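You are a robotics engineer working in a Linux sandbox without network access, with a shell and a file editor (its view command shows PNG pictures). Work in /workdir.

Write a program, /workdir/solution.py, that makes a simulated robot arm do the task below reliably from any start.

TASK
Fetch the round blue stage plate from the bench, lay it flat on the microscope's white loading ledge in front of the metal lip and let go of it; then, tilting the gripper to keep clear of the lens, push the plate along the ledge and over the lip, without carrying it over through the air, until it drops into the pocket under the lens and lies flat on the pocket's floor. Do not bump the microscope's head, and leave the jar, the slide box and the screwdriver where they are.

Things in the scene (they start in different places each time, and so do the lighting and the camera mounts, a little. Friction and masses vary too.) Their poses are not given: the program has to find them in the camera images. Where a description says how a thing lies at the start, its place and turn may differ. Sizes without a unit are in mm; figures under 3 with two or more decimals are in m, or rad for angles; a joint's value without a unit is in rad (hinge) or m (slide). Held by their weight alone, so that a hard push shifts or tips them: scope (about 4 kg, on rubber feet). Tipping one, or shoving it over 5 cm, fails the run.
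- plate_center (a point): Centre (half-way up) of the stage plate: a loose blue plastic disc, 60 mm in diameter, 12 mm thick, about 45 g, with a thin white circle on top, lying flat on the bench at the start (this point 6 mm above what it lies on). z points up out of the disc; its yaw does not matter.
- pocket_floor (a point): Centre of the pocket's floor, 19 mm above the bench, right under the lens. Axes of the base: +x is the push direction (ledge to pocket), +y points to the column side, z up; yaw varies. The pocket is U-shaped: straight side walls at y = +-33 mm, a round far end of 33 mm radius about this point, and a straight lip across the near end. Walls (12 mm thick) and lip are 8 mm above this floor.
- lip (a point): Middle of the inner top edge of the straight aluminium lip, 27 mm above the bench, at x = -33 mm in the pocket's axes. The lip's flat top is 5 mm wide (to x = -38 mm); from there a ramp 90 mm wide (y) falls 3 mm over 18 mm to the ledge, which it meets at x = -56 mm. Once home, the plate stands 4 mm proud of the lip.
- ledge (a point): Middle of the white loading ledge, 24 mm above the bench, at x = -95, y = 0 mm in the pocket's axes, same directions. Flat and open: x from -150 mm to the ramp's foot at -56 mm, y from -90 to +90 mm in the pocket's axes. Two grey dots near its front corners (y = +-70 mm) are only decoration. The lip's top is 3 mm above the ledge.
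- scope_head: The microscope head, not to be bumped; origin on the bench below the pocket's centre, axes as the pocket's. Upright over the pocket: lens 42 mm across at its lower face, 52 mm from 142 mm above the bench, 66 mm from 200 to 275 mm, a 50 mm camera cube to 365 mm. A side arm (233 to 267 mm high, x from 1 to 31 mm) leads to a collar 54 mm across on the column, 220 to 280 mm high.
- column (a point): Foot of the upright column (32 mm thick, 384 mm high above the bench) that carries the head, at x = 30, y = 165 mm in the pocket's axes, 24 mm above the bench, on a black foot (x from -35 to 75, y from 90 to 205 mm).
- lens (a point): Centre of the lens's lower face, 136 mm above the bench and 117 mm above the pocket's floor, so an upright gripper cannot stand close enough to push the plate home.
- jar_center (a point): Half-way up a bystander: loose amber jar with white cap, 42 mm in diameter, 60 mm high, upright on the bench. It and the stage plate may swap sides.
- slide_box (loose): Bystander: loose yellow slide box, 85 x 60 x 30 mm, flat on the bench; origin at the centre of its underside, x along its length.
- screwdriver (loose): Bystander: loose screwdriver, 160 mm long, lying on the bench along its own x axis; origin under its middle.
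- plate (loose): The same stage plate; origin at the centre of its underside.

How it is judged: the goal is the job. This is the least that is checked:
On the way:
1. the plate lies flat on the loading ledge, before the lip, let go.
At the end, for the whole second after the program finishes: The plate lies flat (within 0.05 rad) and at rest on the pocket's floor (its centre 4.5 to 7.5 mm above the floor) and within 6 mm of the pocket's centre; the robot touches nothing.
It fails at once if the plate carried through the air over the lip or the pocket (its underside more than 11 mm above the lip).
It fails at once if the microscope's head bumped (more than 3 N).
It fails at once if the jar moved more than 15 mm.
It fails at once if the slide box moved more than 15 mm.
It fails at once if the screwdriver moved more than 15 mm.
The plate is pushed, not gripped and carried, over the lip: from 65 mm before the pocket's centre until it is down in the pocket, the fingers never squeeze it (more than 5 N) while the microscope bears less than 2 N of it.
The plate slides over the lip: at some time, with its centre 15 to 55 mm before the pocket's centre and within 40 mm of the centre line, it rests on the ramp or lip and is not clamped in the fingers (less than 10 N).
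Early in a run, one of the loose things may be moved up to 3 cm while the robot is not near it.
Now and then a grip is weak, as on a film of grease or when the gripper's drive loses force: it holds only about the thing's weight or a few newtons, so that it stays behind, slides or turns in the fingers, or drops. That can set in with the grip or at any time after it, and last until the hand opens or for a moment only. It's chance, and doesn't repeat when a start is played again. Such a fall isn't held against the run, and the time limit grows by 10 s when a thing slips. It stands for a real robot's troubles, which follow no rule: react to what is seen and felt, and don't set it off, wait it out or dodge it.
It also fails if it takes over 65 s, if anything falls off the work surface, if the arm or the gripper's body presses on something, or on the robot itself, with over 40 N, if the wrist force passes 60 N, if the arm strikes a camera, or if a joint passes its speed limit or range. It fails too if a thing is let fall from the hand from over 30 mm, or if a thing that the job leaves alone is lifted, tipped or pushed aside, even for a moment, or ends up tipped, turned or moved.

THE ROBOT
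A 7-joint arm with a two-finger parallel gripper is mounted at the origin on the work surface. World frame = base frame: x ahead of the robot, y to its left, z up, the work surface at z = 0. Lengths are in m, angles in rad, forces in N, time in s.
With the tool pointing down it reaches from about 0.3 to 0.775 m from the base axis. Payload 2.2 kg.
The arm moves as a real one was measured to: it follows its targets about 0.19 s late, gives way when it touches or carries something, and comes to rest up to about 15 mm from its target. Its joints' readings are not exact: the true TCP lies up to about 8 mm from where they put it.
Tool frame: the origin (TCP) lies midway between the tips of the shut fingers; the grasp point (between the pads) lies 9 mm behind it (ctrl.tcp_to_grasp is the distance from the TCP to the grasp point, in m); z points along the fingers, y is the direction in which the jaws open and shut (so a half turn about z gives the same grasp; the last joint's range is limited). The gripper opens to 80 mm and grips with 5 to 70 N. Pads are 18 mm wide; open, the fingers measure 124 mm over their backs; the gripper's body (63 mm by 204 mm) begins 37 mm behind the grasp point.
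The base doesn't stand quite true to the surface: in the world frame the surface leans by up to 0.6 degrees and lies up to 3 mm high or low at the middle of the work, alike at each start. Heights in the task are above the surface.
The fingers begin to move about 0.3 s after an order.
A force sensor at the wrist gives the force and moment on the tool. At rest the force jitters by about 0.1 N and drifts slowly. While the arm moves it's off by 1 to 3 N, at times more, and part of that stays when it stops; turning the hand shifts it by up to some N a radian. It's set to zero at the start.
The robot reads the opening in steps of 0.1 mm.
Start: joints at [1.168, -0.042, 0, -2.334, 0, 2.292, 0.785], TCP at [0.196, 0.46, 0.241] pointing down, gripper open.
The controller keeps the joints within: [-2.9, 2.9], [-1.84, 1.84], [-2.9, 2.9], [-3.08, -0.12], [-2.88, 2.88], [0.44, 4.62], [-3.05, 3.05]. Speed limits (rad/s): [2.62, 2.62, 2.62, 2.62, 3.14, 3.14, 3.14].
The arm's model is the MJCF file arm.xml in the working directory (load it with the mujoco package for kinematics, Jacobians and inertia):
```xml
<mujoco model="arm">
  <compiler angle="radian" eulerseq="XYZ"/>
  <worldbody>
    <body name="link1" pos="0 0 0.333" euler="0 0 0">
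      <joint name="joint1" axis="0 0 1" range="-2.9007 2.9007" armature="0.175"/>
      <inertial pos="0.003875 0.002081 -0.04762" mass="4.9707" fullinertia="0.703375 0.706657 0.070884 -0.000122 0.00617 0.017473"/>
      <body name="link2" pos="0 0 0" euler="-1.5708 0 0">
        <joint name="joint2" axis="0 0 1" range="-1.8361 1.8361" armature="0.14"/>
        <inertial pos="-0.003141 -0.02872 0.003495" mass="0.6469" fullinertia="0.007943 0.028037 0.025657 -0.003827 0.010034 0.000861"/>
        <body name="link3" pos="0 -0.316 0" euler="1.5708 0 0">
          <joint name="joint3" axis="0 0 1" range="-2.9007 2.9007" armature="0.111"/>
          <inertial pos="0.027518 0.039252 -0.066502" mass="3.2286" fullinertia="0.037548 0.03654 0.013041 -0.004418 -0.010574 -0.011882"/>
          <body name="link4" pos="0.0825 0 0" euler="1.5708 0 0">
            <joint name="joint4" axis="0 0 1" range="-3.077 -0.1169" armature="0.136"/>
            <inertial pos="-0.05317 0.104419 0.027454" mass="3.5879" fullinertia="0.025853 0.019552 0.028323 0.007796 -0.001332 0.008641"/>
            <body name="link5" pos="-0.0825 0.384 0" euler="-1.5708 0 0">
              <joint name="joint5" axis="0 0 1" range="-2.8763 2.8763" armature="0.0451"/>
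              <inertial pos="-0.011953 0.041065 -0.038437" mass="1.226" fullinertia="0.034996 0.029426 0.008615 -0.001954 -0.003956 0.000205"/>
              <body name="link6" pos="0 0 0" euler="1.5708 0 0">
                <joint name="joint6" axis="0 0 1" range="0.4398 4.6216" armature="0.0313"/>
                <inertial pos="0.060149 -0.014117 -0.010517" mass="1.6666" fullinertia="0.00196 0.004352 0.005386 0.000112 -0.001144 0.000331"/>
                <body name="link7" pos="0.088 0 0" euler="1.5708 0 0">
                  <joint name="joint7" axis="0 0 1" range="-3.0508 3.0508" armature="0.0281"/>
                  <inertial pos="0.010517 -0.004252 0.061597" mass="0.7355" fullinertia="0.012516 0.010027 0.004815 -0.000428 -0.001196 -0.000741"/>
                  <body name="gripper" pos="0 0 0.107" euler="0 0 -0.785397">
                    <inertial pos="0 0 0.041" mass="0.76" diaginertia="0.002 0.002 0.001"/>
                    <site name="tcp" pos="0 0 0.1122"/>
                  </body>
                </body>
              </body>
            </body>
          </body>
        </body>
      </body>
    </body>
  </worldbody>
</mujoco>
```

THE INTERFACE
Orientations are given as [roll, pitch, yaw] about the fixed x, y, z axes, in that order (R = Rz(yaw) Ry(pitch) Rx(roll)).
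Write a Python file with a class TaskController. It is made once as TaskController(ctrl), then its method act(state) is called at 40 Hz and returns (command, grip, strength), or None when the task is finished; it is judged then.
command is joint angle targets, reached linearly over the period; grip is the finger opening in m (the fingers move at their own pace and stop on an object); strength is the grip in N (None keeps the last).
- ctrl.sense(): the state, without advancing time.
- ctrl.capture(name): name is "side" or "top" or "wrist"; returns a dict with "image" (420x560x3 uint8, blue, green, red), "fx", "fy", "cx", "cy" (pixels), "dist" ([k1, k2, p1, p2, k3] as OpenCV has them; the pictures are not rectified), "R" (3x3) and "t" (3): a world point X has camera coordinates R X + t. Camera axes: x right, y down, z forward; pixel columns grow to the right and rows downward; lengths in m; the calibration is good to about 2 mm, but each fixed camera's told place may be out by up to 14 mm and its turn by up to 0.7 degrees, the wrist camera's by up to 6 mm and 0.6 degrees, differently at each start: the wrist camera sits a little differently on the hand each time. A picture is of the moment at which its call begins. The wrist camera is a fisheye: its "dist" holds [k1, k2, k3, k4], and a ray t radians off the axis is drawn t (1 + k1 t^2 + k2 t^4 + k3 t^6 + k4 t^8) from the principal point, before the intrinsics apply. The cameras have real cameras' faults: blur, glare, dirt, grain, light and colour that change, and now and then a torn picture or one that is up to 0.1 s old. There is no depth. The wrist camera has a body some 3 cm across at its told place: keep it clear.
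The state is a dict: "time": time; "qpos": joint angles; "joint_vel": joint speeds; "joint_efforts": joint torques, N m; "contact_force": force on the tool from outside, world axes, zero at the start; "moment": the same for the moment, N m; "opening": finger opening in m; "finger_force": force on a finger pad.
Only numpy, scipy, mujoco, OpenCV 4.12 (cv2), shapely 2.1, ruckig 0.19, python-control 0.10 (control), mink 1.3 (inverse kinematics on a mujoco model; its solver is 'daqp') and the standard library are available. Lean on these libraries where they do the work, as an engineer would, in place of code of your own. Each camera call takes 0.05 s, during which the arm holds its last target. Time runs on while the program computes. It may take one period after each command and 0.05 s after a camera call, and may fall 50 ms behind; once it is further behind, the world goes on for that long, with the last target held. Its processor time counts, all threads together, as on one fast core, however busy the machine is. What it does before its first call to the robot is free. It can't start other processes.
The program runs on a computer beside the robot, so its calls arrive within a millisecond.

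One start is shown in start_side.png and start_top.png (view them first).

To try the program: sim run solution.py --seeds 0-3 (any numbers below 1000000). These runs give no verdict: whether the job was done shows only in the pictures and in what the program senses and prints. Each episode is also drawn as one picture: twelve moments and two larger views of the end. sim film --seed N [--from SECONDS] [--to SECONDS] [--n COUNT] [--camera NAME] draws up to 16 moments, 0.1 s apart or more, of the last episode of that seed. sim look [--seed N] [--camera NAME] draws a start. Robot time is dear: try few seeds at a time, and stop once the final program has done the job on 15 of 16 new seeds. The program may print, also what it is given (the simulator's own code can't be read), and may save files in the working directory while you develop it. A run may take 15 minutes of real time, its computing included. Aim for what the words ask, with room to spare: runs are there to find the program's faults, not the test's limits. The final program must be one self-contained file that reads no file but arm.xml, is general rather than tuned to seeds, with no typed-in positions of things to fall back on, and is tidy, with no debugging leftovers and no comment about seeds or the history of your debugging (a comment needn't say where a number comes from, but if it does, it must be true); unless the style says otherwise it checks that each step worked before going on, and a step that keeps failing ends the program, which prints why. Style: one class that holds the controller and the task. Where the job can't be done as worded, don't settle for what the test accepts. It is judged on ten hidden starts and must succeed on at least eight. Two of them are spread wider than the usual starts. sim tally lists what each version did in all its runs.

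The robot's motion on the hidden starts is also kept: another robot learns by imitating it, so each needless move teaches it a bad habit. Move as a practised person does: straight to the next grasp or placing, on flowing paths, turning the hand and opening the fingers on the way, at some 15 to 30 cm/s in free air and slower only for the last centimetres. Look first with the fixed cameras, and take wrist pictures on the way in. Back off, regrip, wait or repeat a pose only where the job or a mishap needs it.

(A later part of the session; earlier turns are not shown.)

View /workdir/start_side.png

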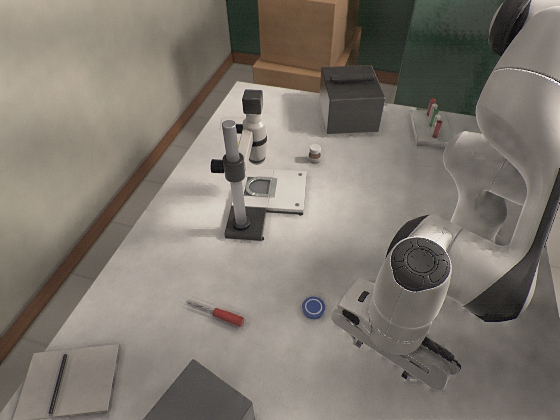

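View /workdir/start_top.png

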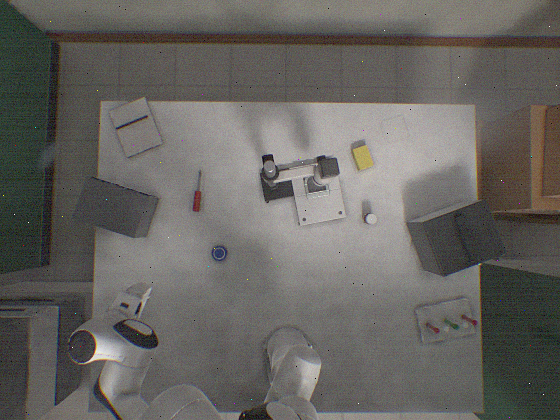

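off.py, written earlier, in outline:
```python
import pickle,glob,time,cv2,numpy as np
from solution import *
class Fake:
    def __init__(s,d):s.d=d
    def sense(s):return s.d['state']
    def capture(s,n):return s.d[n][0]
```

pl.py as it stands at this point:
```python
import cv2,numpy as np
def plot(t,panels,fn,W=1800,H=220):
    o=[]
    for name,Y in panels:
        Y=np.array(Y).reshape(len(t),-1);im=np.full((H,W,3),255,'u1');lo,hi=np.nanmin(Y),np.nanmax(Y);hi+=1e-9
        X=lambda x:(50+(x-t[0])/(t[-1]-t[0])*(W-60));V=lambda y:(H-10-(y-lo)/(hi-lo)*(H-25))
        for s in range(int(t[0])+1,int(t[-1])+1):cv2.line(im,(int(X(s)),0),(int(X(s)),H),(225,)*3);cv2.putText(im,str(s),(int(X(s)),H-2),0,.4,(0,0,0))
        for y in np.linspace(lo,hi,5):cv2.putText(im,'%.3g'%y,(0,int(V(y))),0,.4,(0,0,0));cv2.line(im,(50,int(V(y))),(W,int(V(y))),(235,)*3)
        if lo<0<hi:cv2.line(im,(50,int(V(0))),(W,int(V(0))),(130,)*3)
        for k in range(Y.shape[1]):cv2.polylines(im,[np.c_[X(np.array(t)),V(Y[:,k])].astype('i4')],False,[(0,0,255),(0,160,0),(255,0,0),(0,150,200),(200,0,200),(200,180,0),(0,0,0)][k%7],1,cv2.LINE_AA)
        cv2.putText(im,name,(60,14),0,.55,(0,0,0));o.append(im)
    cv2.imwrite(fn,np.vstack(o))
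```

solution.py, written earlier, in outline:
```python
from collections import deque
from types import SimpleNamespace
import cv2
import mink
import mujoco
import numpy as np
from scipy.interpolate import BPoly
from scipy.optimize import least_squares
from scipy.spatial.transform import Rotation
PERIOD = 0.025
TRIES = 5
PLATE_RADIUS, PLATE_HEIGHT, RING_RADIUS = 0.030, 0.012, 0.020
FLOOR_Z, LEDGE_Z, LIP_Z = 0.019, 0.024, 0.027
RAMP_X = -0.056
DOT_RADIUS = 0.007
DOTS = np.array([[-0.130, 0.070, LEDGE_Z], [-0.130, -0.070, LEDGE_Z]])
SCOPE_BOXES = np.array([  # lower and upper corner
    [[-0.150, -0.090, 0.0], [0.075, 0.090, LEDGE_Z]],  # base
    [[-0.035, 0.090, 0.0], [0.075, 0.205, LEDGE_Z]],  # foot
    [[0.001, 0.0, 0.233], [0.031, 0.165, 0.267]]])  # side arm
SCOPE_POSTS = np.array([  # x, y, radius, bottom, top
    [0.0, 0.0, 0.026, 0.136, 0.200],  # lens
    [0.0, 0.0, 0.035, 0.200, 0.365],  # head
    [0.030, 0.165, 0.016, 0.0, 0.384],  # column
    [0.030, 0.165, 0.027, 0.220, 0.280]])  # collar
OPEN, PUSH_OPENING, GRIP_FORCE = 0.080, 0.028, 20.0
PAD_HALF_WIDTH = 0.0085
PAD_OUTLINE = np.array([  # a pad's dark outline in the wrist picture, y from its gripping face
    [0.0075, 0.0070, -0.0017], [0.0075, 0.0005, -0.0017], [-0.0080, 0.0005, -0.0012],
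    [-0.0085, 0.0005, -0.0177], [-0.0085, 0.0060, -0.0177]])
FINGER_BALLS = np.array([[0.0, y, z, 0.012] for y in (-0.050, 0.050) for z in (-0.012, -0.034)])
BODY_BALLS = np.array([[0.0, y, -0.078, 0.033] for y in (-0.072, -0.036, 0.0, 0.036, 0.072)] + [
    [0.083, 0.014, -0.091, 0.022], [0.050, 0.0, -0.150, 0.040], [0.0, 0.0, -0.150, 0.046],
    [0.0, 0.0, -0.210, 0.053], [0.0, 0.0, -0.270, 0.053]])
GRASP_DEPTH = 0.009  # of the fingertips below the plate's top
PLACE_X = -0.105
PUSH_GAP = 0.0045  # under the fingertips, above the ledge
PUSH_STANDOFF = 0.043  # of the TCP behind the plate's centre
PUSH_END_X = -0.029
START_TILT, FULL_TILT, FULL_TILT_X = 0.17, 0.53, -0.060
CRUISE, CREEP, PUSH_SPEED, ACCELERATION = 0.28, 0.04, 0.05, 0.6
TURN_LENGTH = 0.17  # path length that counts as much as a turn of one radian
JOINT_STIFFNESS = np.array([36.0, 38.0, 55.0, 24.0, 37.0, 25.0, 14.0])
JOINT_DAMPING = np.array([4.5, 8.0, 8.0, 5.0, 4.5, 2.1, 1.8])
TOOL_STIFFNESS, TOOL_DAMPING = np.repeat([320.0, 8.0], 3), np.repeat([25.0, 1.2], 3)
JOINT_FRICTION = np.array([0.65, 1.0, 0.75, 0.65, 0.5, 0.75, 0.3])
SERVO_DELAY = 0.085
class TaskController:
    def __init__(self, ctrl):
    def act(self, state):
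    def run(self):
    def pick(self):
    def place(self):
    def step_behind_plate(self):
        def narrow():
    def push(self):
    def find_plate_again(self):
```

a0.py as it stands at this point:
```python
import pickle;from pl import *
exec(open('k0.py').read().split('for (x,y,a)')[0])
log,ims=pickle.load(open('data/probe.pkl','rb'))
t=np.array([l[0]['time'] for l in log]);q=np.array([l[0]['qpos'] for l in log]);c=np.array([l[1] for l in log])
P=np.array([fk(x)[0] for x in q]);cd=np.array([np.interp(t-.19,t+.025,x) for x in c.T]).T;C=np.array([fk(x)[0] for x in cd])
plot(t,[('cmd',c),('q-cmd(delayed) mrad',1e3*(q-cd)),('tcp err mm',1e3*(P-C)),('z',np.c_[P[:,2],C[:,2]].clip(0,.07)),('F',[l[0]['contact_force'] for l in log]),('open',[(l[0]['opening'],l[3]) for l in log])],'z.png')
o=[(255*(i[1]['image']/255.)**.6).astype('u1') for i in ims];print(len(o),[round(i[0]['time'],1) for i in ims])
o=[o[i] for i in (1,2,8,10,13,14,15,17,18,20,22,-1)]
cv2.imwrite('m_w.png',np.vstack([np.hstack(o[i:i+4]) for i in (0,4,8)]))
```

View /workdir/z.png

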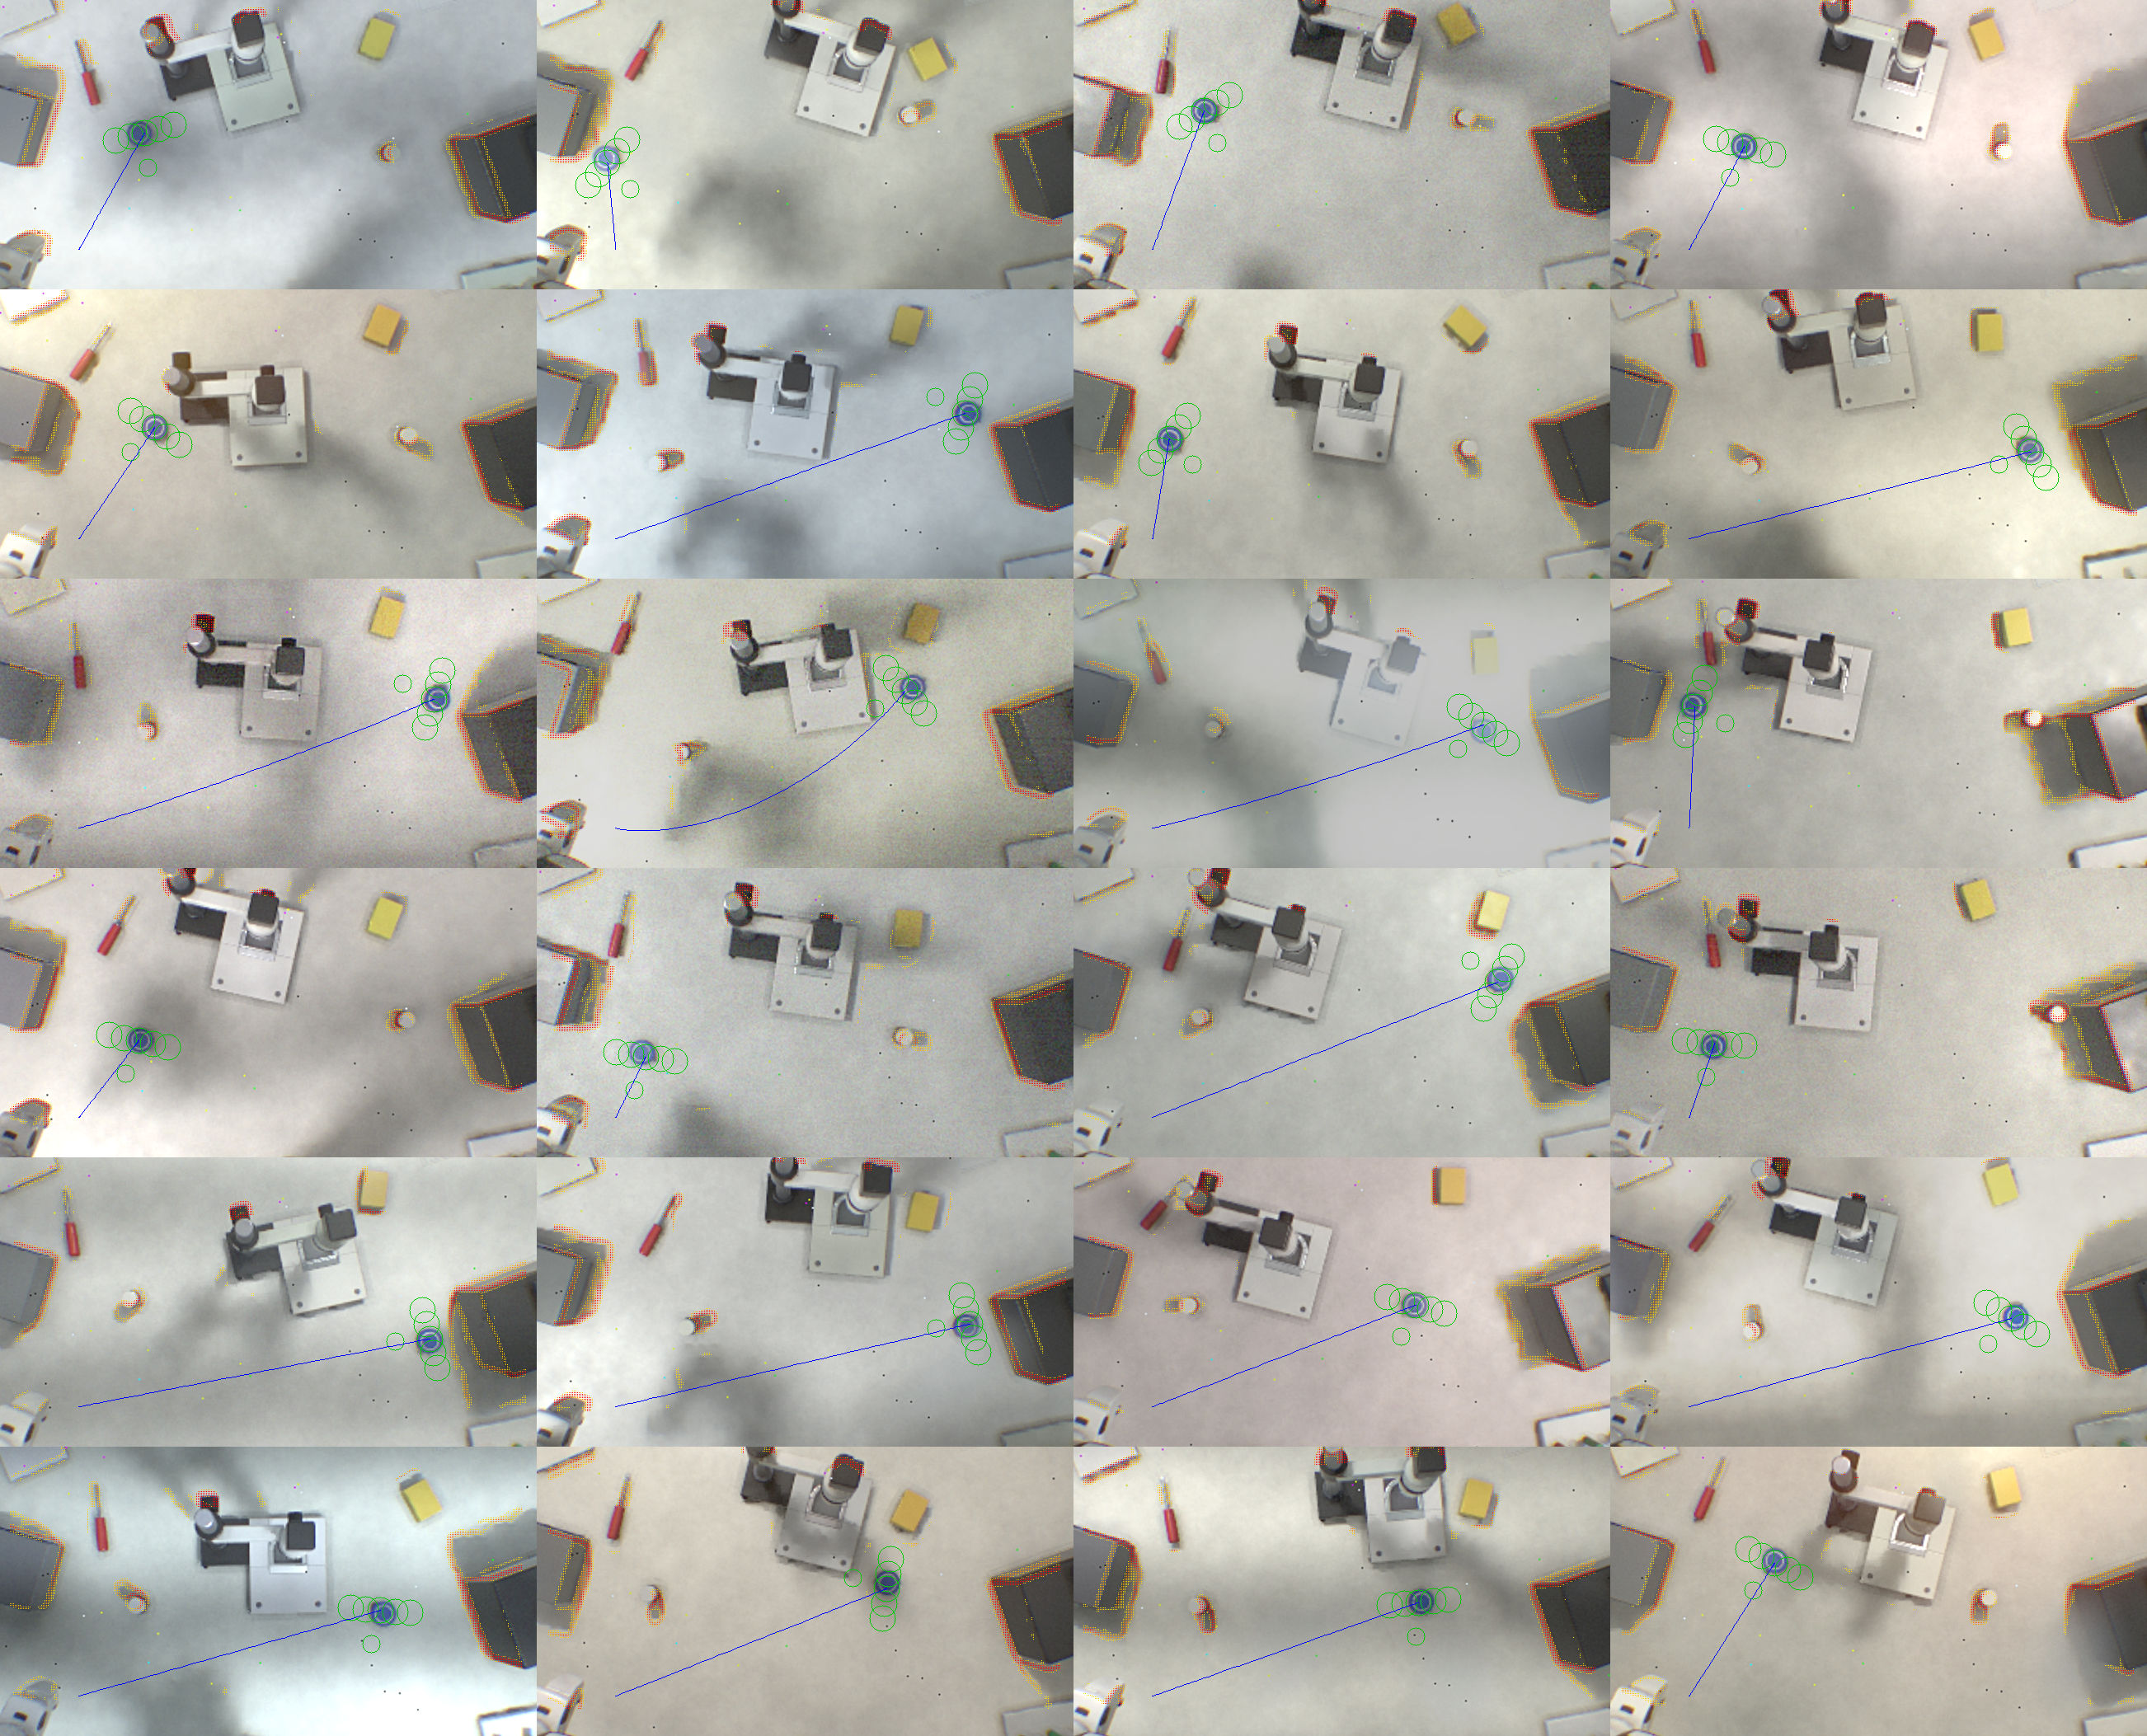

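```bash
cd /workdir; cat > off2.py <<'E'
from off import *
log,ims=pickle.load(open('data/probe.pkl','rb'))
c,d=mk(fs[0]);print(c.mount*1e3)
for i,(st,im) in enumerate(ims):
    d['state']=st;d['wrist']=[im];c.state=st
    p,R=c.tool_pose(st['qpos']);c.pose[:3]=p;c.pose[4]=np.arccos(-R[2,2])
    t=time.process_time();c.look(c.watch_both);t=time.process_time()-t
    v=c.capture('wrist');s=c.measure_plate(v,c.plate.x)
    print(i,'%.1f %.3f'%(st['time'],t),p*1e3,c.scope.seen==st['time'],c.scope.x*1e3,np.sqrt(np.diag(c.scope.cov))*1e3,s and (s.top*1e3,s.normal[:2]*1e3,s.ringed))
    if i in(1,2):
        a,_=c.rectify(v,s.top,.04,.0001);a=(a*3).clip(0,255).astype('u1')
        for r in(200,300):cv2.circle(a,(400,400),r,(0,255,0))
        cv2.imwrite('r%d.png'%i,a)
cv2.imwrite('z.png',np.hstack([cv2.imread('r1.png'),cv2.imread('r2.png')]))
E
python off2.py
cat > sur.py <<'E'
"""stand-in arm + perfect perception, to check planning, IK and the servo"""
import sys;from solution import *
from pl import plot
np.set_printoptions(precision=2,suppress=True,linewidth=170)
class Arm:
    def __init__(s,rng):
        s.m=mujoco.MjModel.from_xml_path('arm.xml');s.m.opt.gravity[:]=0;s.m.opt.timestep=.001;s.d=mujoco.MjData(s.m)
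        s.m.dof_frictionloss[:]=JOINT_FRICTION*rng.uniform(.75,1.3,7);s.m.dof_solimp[:,:2]=.999;s.m.dof_solref[:,0]=.004
        s.d.qpos[:]=[1.168,-.042,0,-2.334,0,2.292,.785];s.cmd=s.d.qpos.copy();s.buf=deque([s.cmd]*60,maxlen=60);s.b=np.array([.1,-.15,.1,-.35,-.1,0,0])
        s.op=.08;s.g=.08
    def adv(s,c,T):
        n=round(T/.001);c0=s.cmd
        for i in range(n):
            s.buf.append(c0+(c-c0)*(i+1)/n);mujoco.mj_step1(s.m,s.d);J=np.zeros((6,7));mujoco.mj_jacSite(s.m,s.d,J[:3],J[3:],0)
            K=np.diag([34.6,40,58,23.6,37.7,25.8,16])+J.T*np.repeat([300,6.5],3)@J;D=np.diag([4.5,8.5,8.6,4.9,4.8,2.1,2])+J.T*np.repeat([23,1.1],3)@J
            s.d.qfrc_applied[:]=K@(s.buf[0]-s.d.qpos)-D@s.d.qvel-s.b;mujoco.mj_step2(s.m,s.d)
        s.cmd=c
    def sense(s):
        z=s.d.site_xpos[0][2]
        return dict(time=s.d.time,qpos=s.d.qpos.copy(),joint_vel=s.d.qvel.copy(),contact_force=np.array([0,0,s.f(z)]),opening=s.op,finger_force=20.)
def trial(S,P,seed=0,fn=None):
    a=Arm(np.random.default_rng(seed));ph=['pick']
    class C(TaskController):
        def survey(s):
            s.scope=SimpleNamespace(x=np.array([*S[:2],0,S[2],0.]),cov=np.eye(5),seen=1e9);s.plate=s.new_plate(np.array([*P,.012]),.01);s.clutter=np.zeros((0,4))
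        def new_plate(s,t,d):r=TaskController.new_plate(t,d);r.seen=1e9;return r
        def capture(s,n):a.adv(a.cmd,.05);s.state=a.sense()
        def watch_plate(s,v):pass
        def watch_scope(s,v):pass
        def watch_load(s,v):pass
        def push(s):ph.append(a.d.time);yield from super().push()
    c=C(a);a.f=lambda z:5. if c.held is not None and z<.027 and np.linalg.norm(a.d.site_xpos[0][:2]-P)>.05 else 0.;L=[]
    while (r:=c.act(a.sense())) is not None:
        a.op=.06 if r[1]==0 else r[1];a.adv(r[0],.025)
        ts,js=zip(*c.history);qr=np.array([np.interp(a.d.time-SERVO_DELAY,ts,x) for x in np.transpose(js)])
        p=c.tool_pose(a.d.qpos)[0];L.append((a.d.time,a.d.qpos.copy(),a.d.qvel.copy(),1e3*(p-c.tool_pose(qr)[0]),c.to_frame(c.scope_frame(),p),c.scope_clearance(c.measured_pose()[None],BODY_BALLS[6:])[0],np.linalg.norm(c.tool_pose(js[-1])[0]-c.pose[:3])))
    t,q,v,e,p,cl,ik=map(np.array,zip(*L));k=(t>ph[1]+.3)&(p[:,2]<.036)&(t<t[p[:,0].argmax()])
    print(S,P,'T %.1f'%t[-1],'vmax',abs(v).max(0),'lim %.2f'%np.minimum(q-a.m.jnt_range[:,0],a.m.jnt_range[:,1]-q).min(),'emax',abs(e).max(0),'push',abs(e[k]).max(0),'clear %.3f ik %.4f'%(cl.min(),ik.max()))
    if fn:plot(t,[('q',q),('v',v),('e',e),('speed',np.linalg.norm(np.gradient(p,t,axis=0),axis=1)),('z',p[:,2].clip(0,.09))],fn)
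if __name__=='__main__':
    trial((.65,.04,.26),(.48,.3),0,'z2.png')
    for i,(S,P) in enumerate([((.53,0,0),(.47,.27)),((.5,0,0),(.4,-.3)),((.53,-.15,.3),(.4,.3)),((.52,-.18,.4),(.36,-.42)),((.52,.18,-.4),(.52,-.4)),((.72,-.18,.4),(.53,.4)),((.72,.18,.4),(.4,-.2)),((.53,-.15,-.3),(.55,-.35)),((.53,.12,.3),(.5,.42))]):trial(S,P,i)
E
python sur.py
```

View /workdir/z.png

View /workdir/z2.png

```text
[-3.9  1.9  2.2 -0.3 -1.6 -1. ]
0 0.0 0.000 [196.6 460.2 242. ] False [649.5  41.   -0.  268.5   0. ] [15. 15.  6. 25.  8.] None
1 3.5 0.009 [474.2 306.3 103.2] False [649.5  41.   -0.  268.5   0. ] [15.4 15.4  7.  25.2 14.3] (array([491.4, 291.6,  17.6]), array([-41.3,  -2.3]), True)
2 6.0 0.010 [474.8 306.5  38.3] False [649.5  41.   -0.  268.5   0. ] [15.5 15.5  7.1 25.3 15.1] (array([490.4, 291.2,  16.3]), array([-34.1,  -2. ]), True)
3 8.0 0.011 [483.8 312.6  97.4] False [649.5  41.   -0.  268.5   0. ] [15.6 15.6  7.3 25.3 15.9] (array([491.2, 291.9,  17.5]), array([-39.3,  -1.6]), True)
4 8.2 0.009 [483.7 312.5  97.3] False [649.5  41.   -0.  268.5   0. ] [15.6 15.6  7.3 25.3 15.9] (array([491.3, 291.8,  17.3]), array([-42.2,  -0.9]), True)
5 8.5 0.009 [483.5 303.4  95.8] False [649.5  41.   -0.  268.5   0. ] [15.6 15.6  7.3 25.3 16.1] (array([491.5, 291.5,  17.6]), array([-41.2,  -4.6]), True)
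6 8.8 0.014 [485.1 260.9  96.9] True [654.8  29.2   3.5 244.1   7. ] [ 3.3  7.4  4.1  8.6 12.8] (array([492.7, 290.3,  17.8]), array([-45.5, -29.6]), True)
7 9.0 0.012 [487.7 187.6 101.7] True [656.6  27.7   4.1 241.8   9.9] [ 2.8  5.9  3.4  7.2 13.2] (array([495.6, 288.6,  16.4]), array([-56.4, -44.2]), True)
8 9.2 0.012 [486.6 104.  107.6] True [659.8  24.7   3.4 241.1   7.2] [ 1.9  4.1  2.2  6.8 12.6] None
9 9.5 0.011 [483.2  36.7 113.4] True [662.9  22.2   2.4 239.7  -1. ] [ 1.2  2.5  1.4  6.4 11. ] (array([490.2, 266.7,  16.3]), array([-34.5, -24.7]), True)
10 9.8 0.013 [481.1   1.9 116.5] True [663.4  20.9   2.7 239.6  -3. ] [0.9 1.1 1.  6.2 9.9] (array([490.6, 264.3,  17. ]), array([-30.1, -14.7]), True)
11 10.0 0.013 [480.5  -3.2 116.9] True [663.7  20.4   2.6 239.3  -3.8] [0.8 0.7 0.9 6.2 9.3] (array([490.7, 263.9,  17. ]), array([-26.8, -16.5]), True)
12 10.2 0.014 [480.4  -2.3 116.9] True [663.7  20.4   2.6 239.3  -3.8] [0.7 0.6 0.8 6.1 9.1] (array([490.9, 264.6,  16.5]), array([-27.9, -16.4]), True)
13 10.5 0.013 [480.4  -2.3 116.9] True [663.7  20.4   2.6 239.3  -3.9] [0.6 0.6 0.7 6.1 8.9] (array([490.9, 264.5,  16.6]), array([-28., -16.]), True)
14 10.8 0.013 [480.4  -2.3 116.9] True [663.7  20.4   2.6 239.3  -4. ] [0.6 0.6 0.6 6.1 8.7] (array([490.9, 264.4,  16.6]), array([-26.7, -15.7]), True)
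15 10.8 0.012 [480.4  -2.3 116.9] True [663.7  20.4   2.6 239.3  -4. ] [0.5 0.6 0.6 6.1 8.7] (array([490.9, 264.5,  16.6]), array([-28. , -16.3]), True)
16 12.8 0.013 [530.3  10.   62.2] True [662.9  21.4   1.4 239.   -2.4] [0.6 0.6 0.7 6.2 9.7] (array([490.3, 264.7,  14.8]), array([-28.1,  -6.7]), True)
17 15.8 0.014 [530.5  11.9  55.3] True [663.   19.9  -1.5 242.1   9.5] [0.7 0.6 0.4 5.8 5.4] (array([490.8, 280.4,  14. ]), array([0., 0.]), False)
18 18.1 0.014 [526.3  12.   26. ] True [660.6  20.8  -1.5 240.3   5.3] [0.6 0.6 0.3 5.6 3.8] (array([490.6, 281.4,  14.3]), array([0., 0.]), False)
19 18.9 0.015 [526.3  12.   25.8] True [660.5  20.7  -1.5 240.    4.5] [0.5 0.5 0.2 5.5 3.1] (array([490.5, 280.8,  14.5]), array([0., 0.]), False)
20 20.9 0.014 [528.6  11.4  28.3] True [660.4  20.5  -1.4 240.    4.2] [0.5 0.5 0.2 5.5 2.9] (array([490.3, 279.9,  14.8]), array([0., 0.]), False)
21 21.4 0.016 [530.9  11.   29.5] True [660.3  20.4  -1.4 240.    4.3] [0.5 0.5 0.3 5.5 2.7] (array([489.3, 277.8,  14.9]), array([0., 0.]), False)
22 21.9 0.014 [551.   17.9  36.1] True [661.7  19.6  -1.3 237.9  11.7] [0.7 0.6 0.3 5.6 3.3] (array([488.3, 276.2,  15.1]), array([0., 0.]), False)
23 22.5 0.017 [576.9  25.1  37.9] True [660.7  21.5  -1.8 240.9   8.1] [0.6 0.5 0.3 5.4 3.8] (array([488. , 275.3,  15.4]), array([0., 0.]), False)
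24 23.1 0.014 [584.9  27.   36.9] True [660.6  21.5  -2.  241.3   7.6] [0.4 0.4 0.3 5.3 3.9] (array([487.6, 275.5,  15.6]), array([0., 0.]), False)
25 23.6 0.014 [584.9  26.9  36.8] True [660.7  21.4  -2.  241.4   7.4] [0.3 0.4 0.2 5.3 3.8] (array([487.7, 275.1,  15.8]), array([0., 0.]), False)
26 23.9 0.014 [584.9  26.9  36.8] True [660.7  21.4  -2.  241.4   7.3] [0.3 0.4 0.2 5.3 3.8] (array([487.4, 273.9,  16. ]), array([0., 0.]), False)
 10.0 s  The plate lies in the pocket.
(0.65, 0.04, 0.26) (0.48, 0.3) T 10.0 vmax [1.03 0.59 0.41 0.79 0.34 1.03 2.37] lim 0.62 emax [6.63 8.31 5.93] push [1.79 1.34 2.07] clear 0.018 ik 0.0000
  9.8 s  The plate lies in the pocket.
(0.53, 0, 0) (0.47, 0.27) T 9.8 vmax [0.62 0.73 0.02 0.75 0.   1.   1.94] lim 0.22 emax [7.16 6.04 4.76] push [1.93 1.12 1.75] clear 0.017 ik 0.0000
 11.5 s  The plate lies in the pocket.
(0.5, 0, 0) (0.4, -0.3) T 11.5 vmax [1.   0.82 0.01 0.77 0.   1.01 1.73] lim 0.06 emax [ 6.34 12.8   6.08] push [1.4  1.21 3.31] clear 0.018 ik 0.0000
 10.6 s  The plate lies in the pocket.
Traceback (most recent call last):
  File "/workdir/sur.py", line 42, in <module>
    for i,(S,P) in enumerate([((.53,0,0),(.47,.27)),((.5,0,0),(.4,-.3)),((.53,-.15,.3),(.4,.3)),((.52,-.18,.4),(.36,-.42)),((.52,.18,-.4),(.52,-.4)),((.72,-.18,.4),(.53,.4)),((.72,.18,.4),(.4,-.2)),((.53,-.15,-.3),(.55,-.35)),((.53,.12,.3),(.5,.42))]):trial(S,P,i)
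                                                                                                                                                                                                                                                            ~~~~~^^^^^^^
  File "/workdir/sur.py", line 38, in trial
    print(S,P,'T %.1f'%t[-1],'vmax',abs(v).max(0),'lim %.2f'%np.minimum(q-a.m.jnt_range[:,0],a.m.jnt_range[:,1]-q).min(),'emax',abs(e).max(0),'push',abs(e[k]).max(0),'clear %.3f ik %.4f'%(cl.min(),ik.max()))
                                                                                                                                                     ~~~~~~~~~~~~~^^^
ValueError: zero-size array to reduction operation maximum which has no identity
```

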